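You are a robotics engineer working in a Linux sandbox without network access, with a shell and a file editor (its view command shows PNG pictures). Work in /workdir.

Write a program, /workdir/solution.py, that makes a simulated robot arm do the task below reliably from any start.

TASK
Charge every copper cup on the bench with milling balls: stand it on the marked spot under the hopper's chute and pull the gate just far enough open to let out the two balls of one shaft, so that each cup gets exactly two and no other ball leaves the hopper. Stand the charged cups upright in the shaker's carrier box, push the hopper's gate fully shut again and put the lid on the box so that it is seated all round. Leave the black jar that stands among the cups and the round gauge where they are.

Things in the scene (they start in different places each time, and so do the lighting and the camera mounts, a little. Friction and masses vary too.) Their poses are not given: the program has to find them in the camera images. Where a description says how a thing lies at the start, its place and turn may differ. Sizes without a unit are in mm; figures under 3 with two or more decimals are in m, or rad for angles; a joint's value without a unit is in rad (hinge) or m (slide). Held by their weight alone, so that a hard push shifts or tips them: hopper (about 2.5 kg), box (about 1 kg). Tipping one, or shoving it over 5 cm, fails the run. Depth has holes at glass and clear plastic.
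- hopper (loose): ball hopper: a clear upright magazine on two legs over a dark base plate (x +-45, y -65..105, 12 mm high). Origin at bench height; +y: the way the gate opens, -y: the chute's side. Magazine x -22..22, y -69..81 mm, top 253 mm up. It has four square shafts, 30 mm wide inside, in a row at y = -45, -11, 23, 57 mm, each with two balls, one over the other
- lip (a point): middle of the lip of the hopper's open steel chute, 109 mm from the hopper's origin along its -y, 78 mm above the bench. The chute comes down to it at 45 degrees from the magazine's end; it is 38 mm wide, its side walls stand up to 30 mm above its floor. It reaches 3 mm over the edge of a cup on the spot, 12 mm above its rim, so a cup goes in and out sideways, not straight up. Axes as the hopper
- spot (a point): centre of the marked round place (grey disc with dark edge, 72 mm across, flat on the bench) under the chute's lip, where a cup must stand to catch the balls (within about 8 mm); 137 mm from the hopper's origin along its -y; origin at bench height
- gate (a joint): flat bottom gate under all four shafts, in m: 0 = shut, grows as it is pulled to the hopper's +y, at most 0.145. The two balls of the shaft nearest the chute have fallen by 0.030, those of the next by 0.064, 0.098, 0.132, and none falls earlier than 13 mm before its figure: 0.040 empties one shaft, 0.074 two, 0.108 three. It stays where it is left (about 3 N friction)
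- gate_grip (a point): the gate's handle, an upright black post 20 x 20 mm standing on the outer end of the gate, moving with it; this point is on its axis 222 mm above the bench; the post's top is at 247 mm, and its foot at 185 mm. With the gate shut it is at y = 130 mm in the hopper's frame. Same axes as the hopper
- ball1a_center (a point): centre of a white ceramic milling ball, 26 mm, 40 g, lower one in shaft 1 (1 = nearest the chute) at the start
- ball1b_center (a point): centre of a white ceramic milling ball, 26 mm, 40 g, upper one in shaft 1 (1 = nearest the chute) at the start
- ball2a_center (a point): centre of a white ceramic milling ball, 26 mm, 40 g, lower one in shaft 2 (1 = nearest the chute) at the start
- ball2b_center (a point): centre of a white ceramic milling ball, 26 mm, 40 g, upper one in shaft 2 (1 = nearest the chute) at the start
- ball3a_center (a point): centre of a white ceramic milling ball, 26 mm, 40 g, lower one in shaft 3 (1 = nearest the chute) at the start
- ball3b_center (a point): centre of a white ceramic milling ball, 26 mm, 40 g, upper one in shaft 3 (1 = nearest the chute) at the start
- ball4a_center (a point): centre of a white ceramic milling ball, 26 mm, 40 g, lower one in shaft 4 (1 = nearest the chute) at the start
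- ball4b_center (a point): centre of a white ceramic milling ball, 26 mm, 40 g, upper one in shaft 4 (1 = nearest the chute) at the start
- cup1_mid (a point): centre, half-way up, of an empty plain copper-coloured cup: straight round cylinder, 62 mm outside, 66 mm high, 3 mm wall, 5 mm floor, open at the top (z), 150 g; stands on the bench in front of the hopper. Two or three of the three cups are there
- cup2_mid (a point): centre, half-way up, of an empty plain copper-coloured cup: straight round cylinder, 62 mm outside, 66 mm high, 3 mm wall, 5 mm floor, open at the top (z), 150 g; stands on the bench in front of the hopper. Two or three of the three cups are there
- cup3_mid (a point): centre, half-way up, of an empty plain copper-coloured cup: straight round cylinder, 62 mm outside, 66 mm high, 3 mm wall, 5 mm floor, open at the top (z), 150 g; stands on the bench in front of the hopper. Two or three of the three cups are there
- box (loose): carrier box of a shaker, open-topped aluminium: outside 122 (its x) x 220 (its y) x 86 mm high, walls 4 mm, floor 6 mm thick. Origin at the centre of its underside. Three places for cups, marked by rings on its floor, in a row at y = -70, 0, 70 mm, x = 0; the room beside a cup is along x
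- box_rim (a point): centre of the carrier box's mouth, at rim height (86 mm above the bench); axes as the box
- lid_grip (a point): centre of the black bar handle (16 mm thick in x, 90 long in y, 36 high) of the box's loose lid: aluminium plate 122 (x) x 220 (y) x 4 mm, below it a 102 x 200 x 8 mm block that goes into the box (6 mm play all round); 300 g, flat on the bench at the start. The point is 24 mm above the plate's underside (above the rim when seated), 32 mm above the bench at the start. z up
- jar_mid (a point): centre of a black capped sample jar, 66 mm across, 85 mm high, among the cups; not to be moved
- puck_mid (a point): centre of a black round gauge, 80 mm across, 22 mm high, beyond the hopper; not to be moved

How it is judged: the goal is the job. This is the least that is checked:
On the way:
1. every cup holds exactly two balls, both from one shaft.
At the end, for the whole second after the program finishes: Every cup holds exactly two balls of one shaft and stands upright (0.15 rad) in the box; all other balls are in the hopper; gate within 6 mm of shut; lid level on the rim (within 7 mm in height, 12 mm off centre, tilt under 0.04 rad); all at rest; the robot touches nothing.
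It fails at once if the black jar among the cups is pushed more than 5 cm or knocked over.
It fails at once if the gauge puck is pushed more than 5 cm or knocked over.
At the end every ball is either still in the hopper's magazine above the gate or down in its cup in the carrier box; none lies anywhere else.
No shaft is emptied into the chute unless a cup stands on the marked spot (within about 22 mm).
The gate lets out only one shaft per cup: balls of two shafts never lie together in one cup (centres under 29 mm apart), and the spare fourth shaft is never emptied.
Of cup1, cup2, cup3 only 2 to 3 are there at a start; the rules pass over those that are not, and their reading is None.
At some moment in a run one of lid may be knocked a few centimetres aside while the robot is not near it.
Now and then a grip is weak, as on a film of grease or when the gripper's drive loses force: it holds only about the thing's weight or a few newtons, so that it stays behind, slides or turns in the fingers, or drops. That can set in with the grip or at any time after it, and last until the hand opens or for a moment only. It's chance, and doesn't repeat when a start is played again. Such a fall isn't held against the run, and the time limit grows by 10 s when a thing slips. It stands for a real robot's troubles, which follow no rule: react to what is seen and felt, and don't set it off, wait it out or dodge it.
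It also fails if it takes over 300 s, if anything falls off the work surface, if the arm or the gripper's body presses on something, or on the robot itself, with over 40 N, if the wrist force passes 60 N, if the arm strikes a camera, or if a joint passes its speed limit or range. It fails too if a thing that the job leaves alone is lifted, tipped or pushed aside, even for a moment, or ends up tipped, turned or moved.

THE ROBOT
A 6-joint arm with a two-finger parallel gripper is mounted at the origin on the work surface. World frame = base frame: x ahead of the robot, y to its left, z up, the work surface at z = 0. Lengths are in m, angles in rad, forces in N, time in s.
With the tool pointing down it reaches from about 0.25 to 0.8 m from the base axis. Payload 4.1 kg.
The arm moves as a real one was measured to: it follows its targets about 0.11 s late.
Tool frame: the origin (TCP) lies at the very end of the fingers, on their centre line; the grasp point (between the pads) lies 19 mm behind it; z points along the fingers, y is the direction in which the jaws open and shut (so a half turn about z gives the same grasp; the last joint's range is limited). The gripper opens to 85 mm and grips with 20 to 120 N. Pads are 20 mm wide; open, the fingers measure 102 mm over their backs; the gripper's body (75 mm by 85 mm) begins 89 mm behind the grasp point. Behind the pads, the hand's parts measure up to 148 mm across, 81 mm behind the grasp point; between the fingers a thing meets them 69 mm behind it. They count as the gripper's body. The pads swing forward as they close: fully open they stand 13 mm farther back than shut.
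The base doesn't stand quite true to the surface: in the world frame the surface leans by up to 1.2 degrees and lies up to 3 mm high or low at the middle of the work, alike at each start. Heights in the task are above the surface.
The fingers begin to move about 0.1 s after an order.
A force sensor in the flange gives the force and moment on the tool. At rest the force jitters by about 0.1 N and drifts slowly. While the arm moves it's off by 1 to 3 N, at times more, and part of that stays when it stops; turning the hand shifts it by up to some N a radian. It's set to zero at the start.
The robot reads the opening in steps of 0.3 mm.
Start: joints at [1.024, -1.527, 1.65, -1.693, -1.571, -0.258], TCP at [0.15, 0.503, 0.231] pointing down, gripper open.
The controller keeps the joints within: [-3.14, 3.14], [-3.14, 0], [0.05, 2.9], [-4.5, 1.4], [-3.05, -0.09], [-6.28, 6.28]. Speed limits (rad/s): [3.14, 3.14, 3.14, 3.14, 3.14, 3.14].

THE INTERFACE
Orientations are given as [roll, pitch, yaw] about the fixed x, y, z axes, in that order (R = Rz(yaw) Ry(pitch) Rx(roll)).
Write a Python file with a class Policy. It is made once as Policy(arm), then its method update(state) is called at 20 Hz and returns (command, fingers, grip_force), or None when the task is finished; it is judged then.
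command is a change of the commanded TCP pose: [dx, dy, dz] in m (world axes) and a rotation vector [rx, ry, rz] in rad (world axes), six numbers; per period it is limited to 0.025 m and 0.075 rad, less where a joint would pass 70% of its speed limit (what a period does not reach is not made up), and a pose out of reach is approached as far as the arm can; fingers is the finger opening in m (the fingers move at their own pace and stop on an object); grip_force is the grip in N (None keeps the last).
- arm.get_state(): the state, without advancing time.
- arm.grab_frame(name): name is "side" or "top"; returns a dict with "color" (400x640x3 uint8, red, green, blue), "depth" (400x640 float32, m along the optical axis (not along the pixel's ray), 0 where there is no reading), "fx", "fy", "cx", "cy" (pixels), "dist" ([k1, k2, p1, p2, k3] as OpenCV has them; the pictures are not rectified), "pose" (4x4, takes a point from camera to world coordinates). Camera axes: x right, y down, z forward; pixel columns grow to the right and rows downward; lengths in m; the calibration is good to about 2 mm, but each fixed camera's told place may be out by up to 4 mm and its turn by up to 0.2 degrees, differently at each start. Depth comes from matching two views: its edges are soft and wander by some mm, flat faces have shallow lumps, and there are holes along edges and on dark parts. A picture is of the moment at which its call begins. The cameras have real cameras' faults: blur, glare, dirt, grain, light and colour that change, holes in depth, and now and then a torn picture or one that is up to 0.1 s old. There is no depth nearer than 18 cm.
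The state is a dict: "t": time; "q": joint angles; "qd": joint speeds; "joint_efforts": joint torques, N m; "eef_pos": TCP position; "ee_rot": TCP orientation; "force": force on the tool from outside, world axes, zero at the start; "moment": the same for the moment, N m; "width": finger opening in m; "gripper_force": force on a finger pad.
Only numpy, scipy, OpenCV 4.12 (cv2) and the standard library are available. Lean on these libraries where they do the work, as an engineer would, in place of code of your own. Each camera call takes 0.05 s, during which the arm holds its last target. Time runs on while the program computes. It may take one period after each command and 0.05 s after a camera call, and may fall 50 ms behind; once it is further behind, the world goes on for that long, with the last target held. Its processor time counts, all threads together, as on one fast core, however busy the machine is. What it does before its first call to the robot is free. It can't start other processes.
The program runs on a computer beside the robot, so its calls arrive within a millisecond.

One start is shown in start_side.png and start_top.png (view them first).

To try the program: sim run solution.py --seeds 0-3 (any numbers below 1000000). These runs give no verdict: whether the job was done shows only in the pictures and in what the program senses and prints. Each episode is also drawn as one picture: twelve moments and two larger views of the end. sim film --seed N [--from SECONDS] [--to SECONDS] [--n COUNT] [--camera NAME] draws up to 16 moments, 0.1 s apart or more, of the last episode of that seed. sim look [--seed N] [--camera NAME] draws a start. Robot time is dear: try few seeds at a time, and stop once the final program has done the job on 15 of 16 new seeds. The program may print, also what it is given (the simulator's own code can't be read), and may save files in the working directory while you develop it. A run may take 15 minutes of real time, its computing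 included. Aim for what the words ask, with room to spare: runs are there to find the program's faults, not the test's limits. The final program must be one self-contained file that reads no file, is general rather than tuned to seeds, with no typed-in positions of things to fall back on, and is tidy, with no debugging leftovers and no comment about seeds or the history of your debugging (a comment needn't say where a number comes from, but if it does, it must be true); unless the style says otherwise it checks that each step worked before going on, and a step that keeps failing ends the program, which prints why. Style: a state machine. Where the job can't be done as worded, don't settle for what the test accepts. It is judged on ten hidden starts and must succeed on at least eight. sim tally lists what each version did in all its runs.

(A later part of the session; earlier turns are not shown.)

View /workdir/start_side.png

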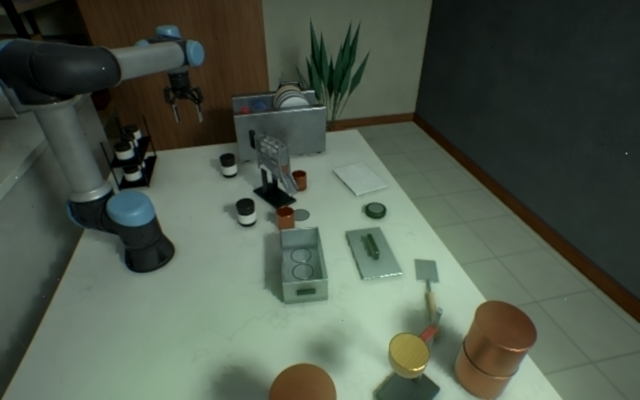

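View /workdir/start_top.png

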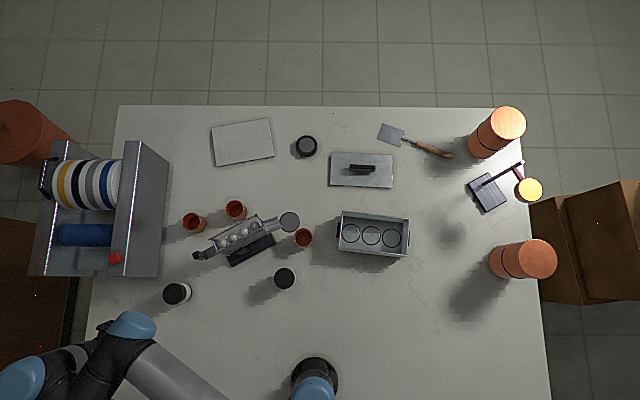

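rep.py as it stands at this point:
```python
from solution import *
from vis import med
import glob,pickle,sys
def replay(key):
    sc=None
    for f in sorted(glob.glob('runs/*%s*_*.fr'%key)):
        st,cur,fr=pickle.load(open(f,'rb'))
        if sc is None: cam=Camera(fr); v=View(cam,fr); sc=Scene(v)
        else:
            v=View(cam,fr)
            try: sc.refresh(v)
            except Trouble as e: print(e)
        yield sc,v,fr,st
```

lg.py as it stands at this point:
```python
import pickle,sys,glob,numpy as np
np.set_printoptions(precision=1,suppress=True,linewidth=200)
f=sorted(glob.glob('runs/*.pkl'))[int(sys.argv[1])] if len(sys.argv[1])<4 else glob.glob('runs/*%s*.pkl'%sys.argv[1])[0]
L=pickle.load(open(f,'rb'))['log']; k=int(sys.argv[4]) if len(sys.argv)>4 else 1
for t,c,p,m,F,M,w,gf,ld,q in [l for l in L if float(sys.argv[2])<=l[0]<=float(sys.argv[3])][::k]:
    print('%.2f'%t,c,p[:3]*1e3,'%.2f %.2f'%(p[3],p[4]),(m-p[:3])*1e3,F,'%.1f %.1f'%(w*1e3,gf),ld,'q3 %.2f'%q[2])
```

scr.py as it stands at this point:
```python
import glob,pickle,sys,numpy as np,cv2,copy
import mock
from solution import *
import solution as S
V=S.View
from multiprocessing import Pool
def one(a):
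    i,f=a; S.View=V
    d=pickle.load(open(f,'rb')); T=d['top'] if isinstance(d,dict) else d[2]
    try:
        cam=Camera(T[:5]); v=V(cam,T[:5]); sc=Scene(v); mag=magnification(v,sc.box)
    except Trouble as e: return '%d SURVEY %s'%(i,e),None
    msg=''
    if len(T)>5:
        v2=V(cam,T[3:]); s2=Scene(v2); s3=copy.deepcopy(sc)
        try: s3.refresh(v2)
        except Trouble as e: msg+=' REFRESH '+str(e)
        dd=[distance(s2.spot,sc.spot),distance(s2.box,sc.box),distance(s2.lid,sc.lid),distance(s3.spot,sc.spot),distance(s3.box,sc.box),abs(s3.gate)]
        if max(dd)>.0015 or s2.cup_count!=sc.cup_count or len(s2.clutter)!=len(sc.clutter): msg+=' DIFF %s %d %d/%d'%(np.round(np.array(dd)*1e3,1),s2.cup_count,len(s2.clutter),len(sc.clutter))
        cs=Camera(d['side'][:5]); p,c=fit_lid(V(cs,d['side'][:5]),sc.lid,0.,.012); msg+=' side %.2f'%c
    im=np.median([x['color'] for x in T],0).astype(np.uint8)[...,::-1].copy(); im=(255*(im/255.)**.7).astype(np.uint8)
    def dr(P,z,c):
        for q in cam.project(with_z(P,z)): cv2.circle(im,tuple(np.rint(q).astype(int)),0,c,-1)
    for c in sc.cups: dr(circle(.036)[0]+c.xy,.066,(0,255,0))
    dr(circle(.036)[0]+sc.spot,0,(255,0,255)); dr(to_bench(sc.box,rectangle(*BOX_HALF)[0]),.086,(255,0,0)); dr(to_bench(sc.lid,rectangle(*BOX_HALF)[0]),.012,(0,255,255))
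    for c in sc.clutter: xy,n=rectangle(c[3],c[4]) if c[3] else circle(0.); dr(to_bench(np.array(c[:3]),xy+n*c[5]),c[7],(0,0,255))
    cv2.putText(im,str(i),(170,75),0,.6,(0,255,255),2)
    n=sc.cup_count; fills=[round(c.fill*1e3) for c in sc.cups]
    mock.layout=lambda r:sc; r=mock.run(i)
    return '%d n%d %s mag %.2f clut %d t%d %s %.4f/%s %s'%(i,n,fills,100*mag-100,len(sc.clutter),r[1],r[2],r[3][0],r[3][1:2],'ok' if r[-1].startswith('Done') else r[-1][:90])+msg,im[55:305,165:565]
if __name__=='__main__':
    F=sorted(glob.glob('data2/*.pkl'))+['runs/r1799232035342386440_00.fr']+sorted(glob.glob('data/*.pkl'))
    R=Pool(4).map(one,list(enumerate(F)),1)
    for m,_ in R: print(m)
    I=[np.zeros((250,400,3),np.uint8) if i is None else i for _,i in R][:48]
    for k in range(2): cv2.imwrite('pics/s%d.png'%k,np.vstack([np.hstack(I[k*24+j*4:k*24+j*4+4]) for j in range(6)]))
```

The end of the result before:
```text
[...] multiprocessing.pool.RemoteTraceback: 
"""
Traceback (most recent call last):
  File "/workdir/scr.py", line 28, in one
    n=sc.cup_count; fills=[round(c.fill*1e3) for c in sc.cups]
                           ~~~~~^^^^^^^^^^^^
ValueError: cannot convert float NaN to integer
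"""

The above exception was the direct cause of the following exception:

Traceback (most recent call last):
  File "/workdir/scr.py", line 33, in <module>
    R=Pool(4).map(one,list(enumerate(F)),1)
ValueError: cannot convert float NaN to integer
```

```bash
cd /workdir && export OMP_NUM_THREADS=1 OPENBLAS_NUM_THREADS=1; sed -i "s/fills=\[round(c.fill\*1e3) for c in sc.cups\]/fills='\/'.join('%.0f'%(c.fill*1e3) for c in sc.cups)/" scr.py; python scr.py > o.txt; awk '{printf "%s%s ",$1,$2}' o.txt; echo; grep -v " ok" o.txt; grep -E "^(13|29|39|40) |REFRESH" o.txt
cat > rp.py <<'E'
from rep import *
import os
for f in sorted(glob.glob('runs/*.pkl'))[4:]:
    key=os.path.basename(f)[:-4]
    print(key[-6:],' '.join('%d:'%sc.emptied+'/'.join('%.0f'%(c.fill*1e3)+'*'*c.charged for c in sc.cups) for sc,v,fr,st in replay(key)))
E
python rp.py; timeout 2000 python mock.py 0 400
```

```bash
cd /workdir && for s in 412 413 414 415 428 429 430 431; do sim look --seed $s --camera top; done
```

```text
0n3 1n2 2n3 3n2 4n2 5n3 6n2 7n2 8n2 9n2 10n2 11n2 12n2 13n3 14n2 15n3 16n2 17n3 18n3 19n3 20n3 21n3 22n3 23n2 24n3 11.4s, 25n2 26n2 27n2 28n2 29n3 30n2 31n3 32n2 33n3 34n2 35n3 36n2 37n2 38n3 39n3 40n2 41n2 42n2 43n2 44n3 45n3 46n2 47n2 48n2 49n3 50n3 51n3 52n2 53n3 54n3 55n3 56n3 57n3 58n3 59n2 60n3 61n2 62n3 63n3 64n3 65n3 66n3 
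24 n3 5/7/4 mag -0.21 clut 9 t11  1.0000/() 11.4 s, CALIBRATE: there is no room for the cup and the hand at the spot
11.4 s, LOOK: the side 0.29
13 n3 nan/6/2 mag 0.25 clut 9 t152 cccTccccl 0.0060/(27,) ok side 0.25
29 n3 5/4/12 mag -0.20 clut 9 t159 cTccclcccl 0.0058/(3,) ok side 0.31
39 n3 12/6/6 mag -0.15 clut 9 t141 ccccccl 0.0060/(28,) ok DIFF [0.1 0.1 0.5 0.  0.  0.1] 3 10/9 side 0.33
40 n2 8/7 mag 0.05 clut 9 t118 lccccl 0.0064/(0,) ok
807558 0:5/7/7 0:4/7/7 0:7/3/7 0:3/6/5 1:4/6/15* 1:4/7/22* 1:7/23*/4 2:23*/7/17* 2:21*/5/22* 2:3/22*/19* 3:17*/22*/21* 3:19*/22*/20* 3:22*/22*/19* 3:22*/22*/19*
661460 0:5/8/4 0:5/8/6 0:5/8/6 1:5/8/20* 1:4/21*/5 1:22*/4/7 1:21*/6/8 2:22*/6/18* 2:21*/19*/6 2:20*/20*/7 3:22*/20*/18* 3:20*/20*/21* 3:20*/20*/21* 3:21*/19*/22* 3:22*/21*/21* 3:21*/20*/22* 3:21*/21*/20* 3:22*/19*/22*
220271 0:7/5/5 0:7/5/5 0:7/5/6 0:8/5/4 1:7/6/18* 1:16*/7/4 1:16*/6/3 2:17*/6/20* 2:19*/16*/8 2:20*/17*/3 3:21*/16*/21* 3:19*/17*/21* 3:20*/16*/21* 3:19*/17*/20* 3:19*/17*/20*
580241 0:7/6/4 0:7/6/4 0:6/7/5 1:7/20*/4 1:4/7/18* 1:6/8/18* 2:6/18*/19* 2:6/19*/24* 2:7/18*/25* 3:18*/19*/24* 3:23*/19*/18* 3:20*/24*/18* 3:20*/24*/18*
a cup has fallen over
a cup has fallen over
a cup has fallen over
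a cup has fallen over
a cup has fallen over
441347 0:3/7 0:4/7 0:5/8 0:6/7 1:6/20* 1:55*/6 1:55*/5 1:55*/6 1:55*/7 1:55*/6
674316 0:3/7 0:4/7 0:7/5 1:18*/6 1:6/21* 1:19*/6 1:21*/6 1:21*/6 2:21*/22* 2:19*/19* 2:20*/20* 2:20*/20* 2:20*/20*
444751 0:5/5/7 0:7/7/4 0:6/5/6 1:7/6/18* 1:23*/7/7 1:23*/7/4 2:21*/7/21* 2:22*/8/25* 2:21*/5/27* 3:22*/26*/20* 3:23*/27*/26* 3:21*/26*/26* 3:21*/28*/27* 3:22*/27*/27* 3:22*/25*/25* 3:22*/26*/26*
946314 0:5/5/7 0:6/5/8 0:5/4/7 1:7/7/22* 1:20*/5/7 1:21*/6/4 2:20*/6/20* 2:21*/8/28* 2:20*/3/26* 3:21*/28*/20* 3:21*/28*/27* 3:20*/29*/26* 3:20*/29*/26*
604901 0:4/6/5 0:7/4/6 0:7/6/6 1:8/5/16* 1:18*/7/5 1:20*/6/7 2:19*/7/19* 2:19*/7/16* 2:19*/7/16* 2:19*/22*/7 2:19*/23*/6 3:18*/23*/18* 3:18*/23*/18* 3:19*/18*/23* 3:19*/21*/22* 3:19*/21*/22*
386440 0:8/7 0:9/6 0:9/6 0:8/7 0:9/6 0:9/7 0:9/7
149272 0:4/6 0:2/6 0:3/7 0:7/4
(88, [-8.0, -66.0]) 11 cTcTcTcTcT (1,) 0.9 [-0.3  2.1] 10.6 s, STAND_CUP: there is no way to carry the cup|10.6 s, STAND_CUP:
(99, [-53.0, -54.0]) 21 l (1,) 0.9 [-1.5  2.1] 21.4 s, LOOK: there is no room for the cup and the hand at the spot|21
(318, [-277.0, 93.0]) 144 ccccccl (0.006, 27, 'cup', array([ 0.463, -0.353,  0.032,  0.086,  0.   ])) 0.9 [-3.   2.1] 10.5 s, CLEAR_LID: there is no free place for the lid|Done: 3 cups cha
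(356, [-46.0, -62.0]) 11  (1,) 0.9 [-1.   0.6] 11.3 s, CALIBRATE: there is no room for the cup and the hand at the sp
397 400 [125.5 150.  168. ]
```

```text
picture: /workdir/pics/look_5.png
picture: /workdir/pics/look_6.png
picture: /workdir/pics/look_7.png
picture: /workdir/pics/look_8.png
picture: /workdir/pics/look_9.png
picture: /workdir/pics/look_10.png
picture: /workdir/pics/look_11.png
picture: /workdir/pics/look_12.png
```

```bash
cd /workdir && python -c "
import cv2,numpy as np
I=[cv2.resize(cv2.imread('pics/look_%d.png'%k),(400,300)) for k in range(5,9)]
cv2.imwrite('pics/a.png',np.hstack(I))"
```

View /workdir/pics/a.png

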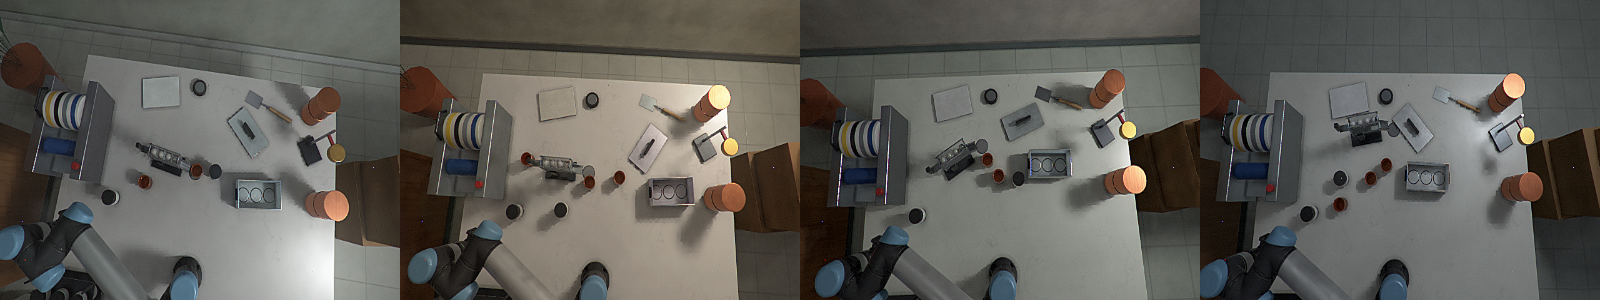

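```bash
cd /workdir && sim run dev.py --seeds 412-413; sim tally | tail -2
```

```text
seed 412: ran (116.92 s, 7.82 s of it while the program computed)
  peaks (forces smoothed over 0.04 s; joint_speed as a share of its limit): {'wrist_N': 9.42, 'joint_speed': 0.57}
  printed:
    /workdir/runs/r1799232819483010238.pkl
      0.0 SURVEY     0.1s F0 gate 0.0 em 0 S[-123.   242.1]f7 S[ 6.3 -6.2]f7 lid[289.7  42.1]-0.892 r0.000
      0.1 CALIBRATE 13.5s F8 gate 0.3 em 0 S[ 6.2 -6.2]f7 S[-126.3  245.9]f7 lid[343.   85.5]-0.893 r0.000 off[ 2.5827 -4.2507  3.1453]
     13.6 STAND_CUP  6.9s F11 early 0.4
     20.4 LOOK       3.0s F5 gate -0.0 em 0 S[2.4 1.8]f7 S[-126.2  245.8]f7 lid[343.   85.6]-0.903 r0.000
     23.4 PULL_GATE  8.0s F6 gate 37.6 err -2.4
     31.5 PACK_CUP  14.8s F12 early 1.0
     46.3 LOOK       2.4s F3 gate 37.9 em 1 B[-0.  65.3]f18* S[-126.2  245.8]f7 lid[343.   85.6]-0.911 r0.000
     48.7 STAND_CUP 11.1s F10 early 1.1
     59.8 LOOK       3.0s F3 gate 38.1 em 1 B[-0.1 65.3]f19* S[2.5 2.4]f7 lid[342.3  85.3]-0.923 r0.000
     62.8 PULL_GATE  8.0s F6 gate 74.2 err -2.2
     70.7 PACK_CUP  15.6s F8 early 1.3
     86.3 LOOK       2.3s F4 gate 73.9 em 2 B[-0.  65.3]f18* B[  0.5 -68.3]f22* lid[342.7  85.7]-0.905 r0.000
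     88.6 SHUT_GATE  9.9s F8 gate 0.3 err -1.9
     98.5 CLOSE_BOX 14.3s F9 early 0.5
    112.8 LOOK       2.0s F3 gate 0.4 em 2 B[-0.  65.2]f18* B[  0.5 -68.3]f22* lid[ 0.3 -0.3]0.012 r0.078
    Done: 2 cups charged and packed, gate shut, lid seated.
seed 413: ran (189.5 s, 11.35 s of it while the program computed)
  peaks (forces smoothed over 0.04 s; joint_speed as a share of its limit): {'wrist_N': 10.95, 'joint_speed': 0.57}
  printed:
    /workdir/runs/r1799232819483817480.pkl
      0.0 SURVEY     0.1s F0 gate 0.0 em 0 S[ 29.6 343. ]fnan S[ -12.8 -172.1]f6 S[-45.8  -9.9]f2 lid[209.4 101.7]0.879 r0.000
      0.1 CALIBRATE 14.6s F6 gate -5.4 em 0 S[ 29.7 343. ]fnan S[  -8.1 -172. ]f6 S[-45.8 -10. ]f1 lid[210.3 101. ]0.885 r0.000 off[-4.766   0.0566  0.    ]
     14.7 STAND_CUP  9.4s F13 early 0.1
     24.1 LOOK       3.0s F5 gate -0.5 em 0 S[ 29.7 343. ]fnan S[  -8.1 -172. ]f6 S[5.3 3.5]f7 lid[210.3 101. ]0.882 r0.000
     27.1 STAND_CUP  6.7s F10 early 0.4
     33.8 LOOK       3.0s F5 gate -0.0 em 0 S[ 29.6 343. ]fnan S[  -8. -172.]f6 S[-1.1 -3. ]f7 lid[209.7 101.6]0.875 r0.000
     36.8 PULL_GATE  8.0s F5 gate 39.9 err -0.1
     44.8 PACK_CUP  15.0s F7 early 0.9
     59.8 LOOK       2.3s F3 gate 39.8 em 1 S[ 29.2 343. ]fnan B[ 0.2 66.8]f19* S[  -8. -172.]f6 lid[210.1 101. ]0.870 r0.000
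     62.2 CLEAR_CUP 10.6s F8 early -0.1
     72.7 LOOK       2.0s F4 gate 39.8 em 1 S[ 29.2 343. ]fnan B[ 0.2 66.8]f19* S[  -8. -172.]f6 lid[210.1 101. ]0.870 r0.000
    74.7 s, LOOK: the arm did not reach its target
     74.7 RECOVER    0.0s F0 early 
     74.7 LOOK       0.9s F3 gate 39.8 em 1 S[ 29.2 343. ]fnan B[ 0.2 66.8]f19* S[  -8. -172.]f6 lid[210.1 101. ]0.870 r0.000
    75.6 s, LOOK: the arm did not reach its target
     75.6 RECOVER    0.0s F0 early 
     75.6 LOOK       0.9s F3 gate 39.8 em 1 S[ 29.2 343. ]fnan B[ 0.2 66.8]f19* S[  -8. -172.]f6 lid[210.1 101. ]0.870 r0.000
    76.5 s, LOOK: the arm did not reach its target
     76.5 RECOVER    0.0s F0 early 
     76.5 LOOK       2.4s F4 gate 37.5 em 1 B[ 0.1 66.9]f19* S[  -8. -172.]f7 S[133.9 328. ]f7 lid[210.  101.1]0.869 r0.000
     78.9 STAND_CUP  9.8s F8 early -0.1
     88.7 LOOK       3.0s F6 gate 37.3 em 1 B[ 0.2 66.8]f19* S[-0.9  1.5]f6 S[133.9 327.9]f7 lid[209.2 101.7]0.883 r0.000
     91.7 PULL_GATE  7.9s F10 gate 71.5 err -2.7
     99.7 PACK_CUP  16.8s F6 early 0.5
    116.4 LOOK       2.5s F4 gate 72.8 em 2 B[ 0.1 66.4]f18* S[133.8 327.9]f7 B[ -1.  -68.2]f21* lid[210.4 100.8]0.879 r0.000
    118.9 STAND_CUP 12.2s F10 early 0.7
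    131.1 LOOK       3.0s F3 gate 71.7 em 2 B[ 0.2 66.5]f17* B[ -0.9 -68.2]f22* S[-0.8  2.1]f6 lid[209.2 101.9]0.880 r0.000
    134.1 PULL_GATE  8.0s F4 gate 107.5 err -3.2
    142.1 PACK_CUP  16.4s F7 early 0.4
    158.5 LOOK       2.3s F3 gate 107.4 em 3 B[ 1.  66.4]f18* B[ -6.1 -67.2]f24* B[-3.  -1.4]f23* lid[212.7  91.7]0.827 r0.000
    160.8 SHUT_GATE 11.0s F6 gate 1.4 err -1.9
    171.8 CLOSE_BOX 13.5s F7 early 0.5
    185.3 LOOK       2.1s F5 gate 1.3 em 3 B[ 0.9 66.4]f19* B[ -6.1 -67.2]f21* B[-3.  -1.3]f23* lid[-1.1 -1.3]-0.020 r0.078
    Done: 3 cups charged and packed, gate shut, lid seated.
seed 412 drawn, picture: /workdir/pics/film_104_412.png
seed 413 drawn, picture: /workdir/pics/film_104_413.png
2 run
version 18, dev.py: 2 runs, on seeds 412-413; peak wrist force 11 N, highest fall 95 mm, largest shift of a thing to be left alone 0 mm
The program as it stands hasn't run.
```

```bash
cd /workdir && python - <<'E'
import pickle,numpy as np
np.set_printoptions(precision=3,suppress=True,linewidth=200)
L=pickle.load(open('runs/r1799232819483817480.pkl','rb'))['log']
for l in [l for l in L if 72.3<l[0]<78][::4]: print('%.1f'%l[0],l[1],l[2],(l[3]-l[2][:3])*1e3,l[9],l[4].round(1))
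from rep import *
ims=[]
for k,(sc,v,fr,st) in enumerate(replay('483817480')):
    if k==0: w0=sc.box_walls.copy(); b0=sc.box.copy()
    p=to_local(sc.hopper,v.points[band(v.height,0.232,0.256)]); al=p[within(p,0.016,0.095,POST_Y+0.07),1]; g=np.median(al)-POST_Y
    r=[fit_marks(v,[post_mark(v,sc.hopper,g)],sc.hopper,s) for s in (.003,.006)]
    ridge=((-0.010,-0.002,0.002,0.010),(-0.5,0.5,0.5,-0.5))
    w,c=fit_marks(v,[mark(v.height,rectangle(0.059,0.108),0.07,ridge,0.06,0.12)],w0,0.009,0.1)
    print(k,'%.0f'%st['t'],'med %.1f'%(g*1e3),[(np.round(1e3*(to_local(sc.hopper,a[:2])+(0,g)),1).tolist(),round(float(b),2)) for a,b in r],'walls',(w-w0)*1e3,'%.2f'%c,'box',(sc.box-b0)*1e3)
    if k in(0,9,11,12):
        px=v.camera.project(with_z(b0[None,:2],.05))[0].astype(int); s=np.s_[px[1]-30:px[1]+30,px[0]-50:px[0]+50]
        ims.append(np.vstack([cv2.resize(fr[0]['color'][s][...,::-1],None,fx=4,fy=4,interpolation=cv2.INTER_CUBIC),cv2.applyColorMap(cv2.resize((v.height[s]/.09*255).clip(0,255).astype(np.uint8),None,fx=4,fy=4,interpolation=0),cv2.COLORMAP_JET)]))
cv2.imwrite('pics/a.png',np.hstack(ims)); print(w0-b0)
E
```

View /workdir/pics/a.png

```text
72.3 CLEAR_CUP [ 0.616  0.384  0.03  -4.224  0.2  ] [0.06  0.041 0.092] [ 0.379 -0.797  1.095 -1.67  -1.585  3.033] [ 2.1 -1.7  0.9]
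72.5 CLEAR_CUP [ 0.616  0.384  0.03  -4.224  0.2  ] [ 0.     0.004 -0.   ] [ 0.379 -0.796  1.095 -1.67  -1.585  3.033] [ 1.8 -2.3  0.3]
72.7 LOOK [ 0.617  0.384  0.032 -4.224  0.2  ] [-0.443 -0.231 -2.455] [ 0.379 -0.796  1.095 -1.67  -1.585  3.033] [ 1.9 -2.6  0.5]
72.9 LOOK [ 0.623  0.388  0.067 -4.224  0.2  ] [ -5.351  -2.768 -28.595] [ 0.379 -0.798  1.075 -1.648 -1.585  3.033] [ 1.2 -2.4 -2.2]
73.1 LOOK [ 0.633  0.393  0.126 -4.224  0.2  ] [ -7.464  -3.969 -45.194] [ 0.38  -0.8    0.968 -1.539 -1.585  3.034] [ 1.5 -2.2 -1. ]
73.3 LOOK [ 0.637  0.395  0.185 -4.224  0.2  ] [ -2.614  -1.446 -45.75 ] [ 0.381 -0.784  0.791 -1.378 -1.585  3.034] [ 2.3 -2.1 -1. ]
73.5 LOOK [ 0.637  0.395  0.233 -4.224  0.2  ] [  0.486   0.119 -36.495] [ 0.381 -0.755  0.591 -1.207 -1.585  3.034] [ 1.7 -1.3  0.5]
73.7 LOOK [ 0.637  0.395  0.261 -4.224  0.2  ] [  0.533   0.215 -21.019] [ 0.38  -0.704  0.383 -1.052 -1.585  3.034] [ 1.7 -2.3 -0.1]
73.9 LOOK [ 0.637  0.395  0.296 -4.224  0.2  ] [  0.036  -0.196 -28.658] [ 0.38  -0.611  0.127 -0.89  -1.585  3.033] [ 2.3 -0.7 -0.4]
74.1 LOOK [ 0.637  0.395  0.31  -4.224  0.2  ] [ -8.88   -5.649 -18.287] [ 0.377 -0.609  0.053 -0.827 -1.584  3.03 ] [ 0.9 -1.8  0.1]
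74.3 LOOK [ 0.637  0.395  0.31  -4.224  0.2  ] [-11.768  -7.363 -11.579] [ 0.376 -0.618  0.051 -0.819 -1.584  3.029] [ 2.3 -1.7 -0.5]
74.5 LOOK [ 0.637  0.395  0.31  -4.224  0.2  ] [-11.861  -7.424 -11.567] [ 0.376 -0.618  0.051 -0.818 -1.584  3.029] [ 2.4 -1.7 -0.6]
74.7 LOOK [ 0.626  0.388  0.3   -4.224  0.187] [-0.316 -0.168 -1.929] [ 0.376 -0.618  0.051 -0.818 -1.584  3.029] [ 2.5 -1.9 -0.8]
74.9 LOOK [ 0.627  0.389  0.308 -4.224  0.187] [-2.515 -1.464 -7.165] [ 0.376 -0.621  0.051 -0.816 -1.584  3.029] [ 2.3 -2.  -0.9]
75.1 LOOK [ 0.627  0.389  0.31  -4.224  0.187] [-4.483 -2.761 -4.342] [ 0.375 -0.628  0.051 -0.813 -1.584  3.028] [ 1.4 -2.5 -1. ]
75.3 LOOK [ 0.627  0.389  0.31  -4.224  0.187] [-4.724 -2.918 -3.799] [ 0.375 -0.629  0.051 -0.812 -1.584  3.028] [ 1.6 -2.5 -0.8]
75.5 LOOK [ 0.627  0.389  0.31  -4.224  0.187] [-4.728 -2.92  -3.799] [ 0.375 -0.629  0.051 -0.812 -1.584  3.028] [ 1.7 -2.1 -0.7]
75.7 LOOK [ 0.623  0.386  0.308 -4.224  0.181] [-0.364 -0.213 -1.769] [ 0.375 -0.629  0.051 -0.812 -1.584  3.028] [ 1.9 -1.9 -0.7]
75.9 LOOK [ 0.623  0.386  0.31  -4.224  0.181] [-1.215 -0.741 -2.155] [ 0.374 -0.631  0.051 -0.811 -1.584  3.028] [ 2.  -1.6 -0.4]
76.1 LOOK [ 0.623  0.386  0.31  -4.224  0.181] [-1.538 -0.946 -1.27 ] [ 0.374 -0.633  0.051 -0.81  -1.584  3.028] [ 2.1 -2.3 -0.5]
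76.3 LOOK [ 0.623  0.386  0.31  -4.224  0.181] [-1.547 -0.959 -1.268] [ 0.374 -0.633  0.051 -0.81  -1.584  3.028] [ 2.  -2.4 -0.4]
76.5 LOOK [ 0.622  0.385  0.309 -4.224  0.18 ] [-0.033 -0.018 -0.211] [ 0.374 -0.633  0.051 -0.81  -1.584  3.028] [ 2.  -2.3 -0.3]
76.7 LOOK [ 0.622  0.385  0.31  -4.224  0.18 ] [-0.27  -0.162 -0.783] [ 0.374 -0.633  0.051 -0.81  -1.584  3.028] [ 2.2 -2.2 -0.6]
76.9 LOOK [ 0.62   0.386  0.31  -4.224  0.179] [ 0.987 -0.881 -0.484] [ 0.374 -0.634  0.051 -0.81  -1.584  3.028] [ 2.4 -2.  -0.9]
77.1 LOOK [ 0.61   0.39   0.31  -4.224  0.176] [ 7.916 -3.473 -0.609] [ 0.377 -0.682  0.148 -0.86  -1.583  3.031] [ 3.1 -2.5 -0.1]
77.3 LOOK [ 0.588  0.398  0.31  -4.224  0.168] [17.564 -6.877 -0.404] [ 0.389 -0.769  0.316 -0.944 -1.58   3.043] [ 2.9 -2.1 -0.7]
77.5 LOOK [ 0.546  0.412  0.31  -4.224  0.154] [ 33.233 -10.569  -0.346] [ 0.415 -0.876  0.509 -1.039 -1.575  3.068] [ 2.  -2.8  0.4]
77.7 LOOK [ 0.482  0.426  0.31  -4.224  0.132] [ 50.239 -10.783  -0.211] [ 0.459 -1.012  0.738 -1.148 -1.568  3.112] [ 3.1 -2.9 -0.3]
77.9 LOOK [ 0.4    0.433  0.31  -4.224  0.103] [63.811 -5.267 -0.032] [ 0.524 -1.173  0.983 -1.256 -1.559  3.176] [ 2.6 -1.9 -1.7]
0 0 med -0.5 [([0.5, -0.8], 0.07), ([0.5, -0.8], 0.07)] walls [-0.026 -0.014  0.05 ] 0.35 box [0. 0. 0.]
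1 15 med -2.9 [([-1.9, -6.2], 0.12), ([-1.9, -6.3], 0.12)] walls [-0.478  0.513  9.714] 0.31 box [0. 0. 0.]
2 27 med 1.1 [([0.4, -1.3], 0.04), ([-8.7, 8.7], 0.39)] walls [ 1.79   0.492 25.467] 0.34 box [0. 0. 0.]
3 37 med -0.4 [([0.4, -0.8], 0.06), ([-2.2, -7.6], 0.11)] walls [ 2.252  0.452 39.718] 0.31 box [0. 0. 0.]
4 45 med 35.2 [([-1.2, 39.1], 0.71), ([-1.2, 39.1], 0.71)] walls [0.028 1.653 2.677] 0.31 box [0. 0. 0.]
5 62 med 35.4 [([-1.1, 39.0], 0.69), ([-1.1, 39.0], 0.69)] walls [ 1.523  0.156 39.137] 0.32 box [0. 0. 0.]
6 79 med 35.2 [([-0.3, 36.7], 0.79), ([-0.3, 36.7], 0.79)] walls [-0.77   0.051  9.146] 0.31 box [0. 0. 0.]
7 92 med 36.3 [([-0.4, 36.5], 0.79), ([-0.4, 36.5], 0.79)] walls [-0.605  0.81   0.797] 0.30 box [0. 0. 0.]
8 100 med 71.1 [([-0.1, 70.6], 0.78), ([-0.1, 70.6], 0.78)] walls [ 0.1    0.463 23.67 ] 0.31 box [0. 0. 0.]
9 119 med 70.7 [([-0.1, 72.0], 0.78), ([-0.1, 72.0], 0.78)] walls [-0.264 -0.143  6.682] 0.30 box [0. 0. 0.]
10 134 med 68.8 [([-0.2, 70.9], 0.78), ([-0.2, 70.9], 0.78)] walls [ 1.724 -1.003 39.403] 0.32 box [0. 0. 0.]
11 142 med 107.5 [([-0.3, 106.6], 0.76), ([-0.3, 106.6], 0.76)] walls [ 0.754  0.245 34.72 ] 0.31 box [0. 0. 0.]
12 161 med 104.5 [([-0.3, 106.6], 0.77), ([-0.3, 106.6], 0.77)] walls [ 2.168 -0.461 46.845] 0.31 box [ 2.168 -0.461 46.845]
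13 172 med -1.1 [([-0.2, 0.5], 0.8), ([-0.2, 0.5], 0.8)] walls [ 1.217  0.059 40.861] 0.29 box [ 2.168 -0.461 46.845]
14 187 med -1.8 [([-0.1, 0.5], 0.8), ([-0.1, 0.5], 0.8)] walls [ 2.877 -4.683 54.622] 0.22 box [ 2.168 -0.461 46.845]
[-0.005  0.001 -0.003]
```

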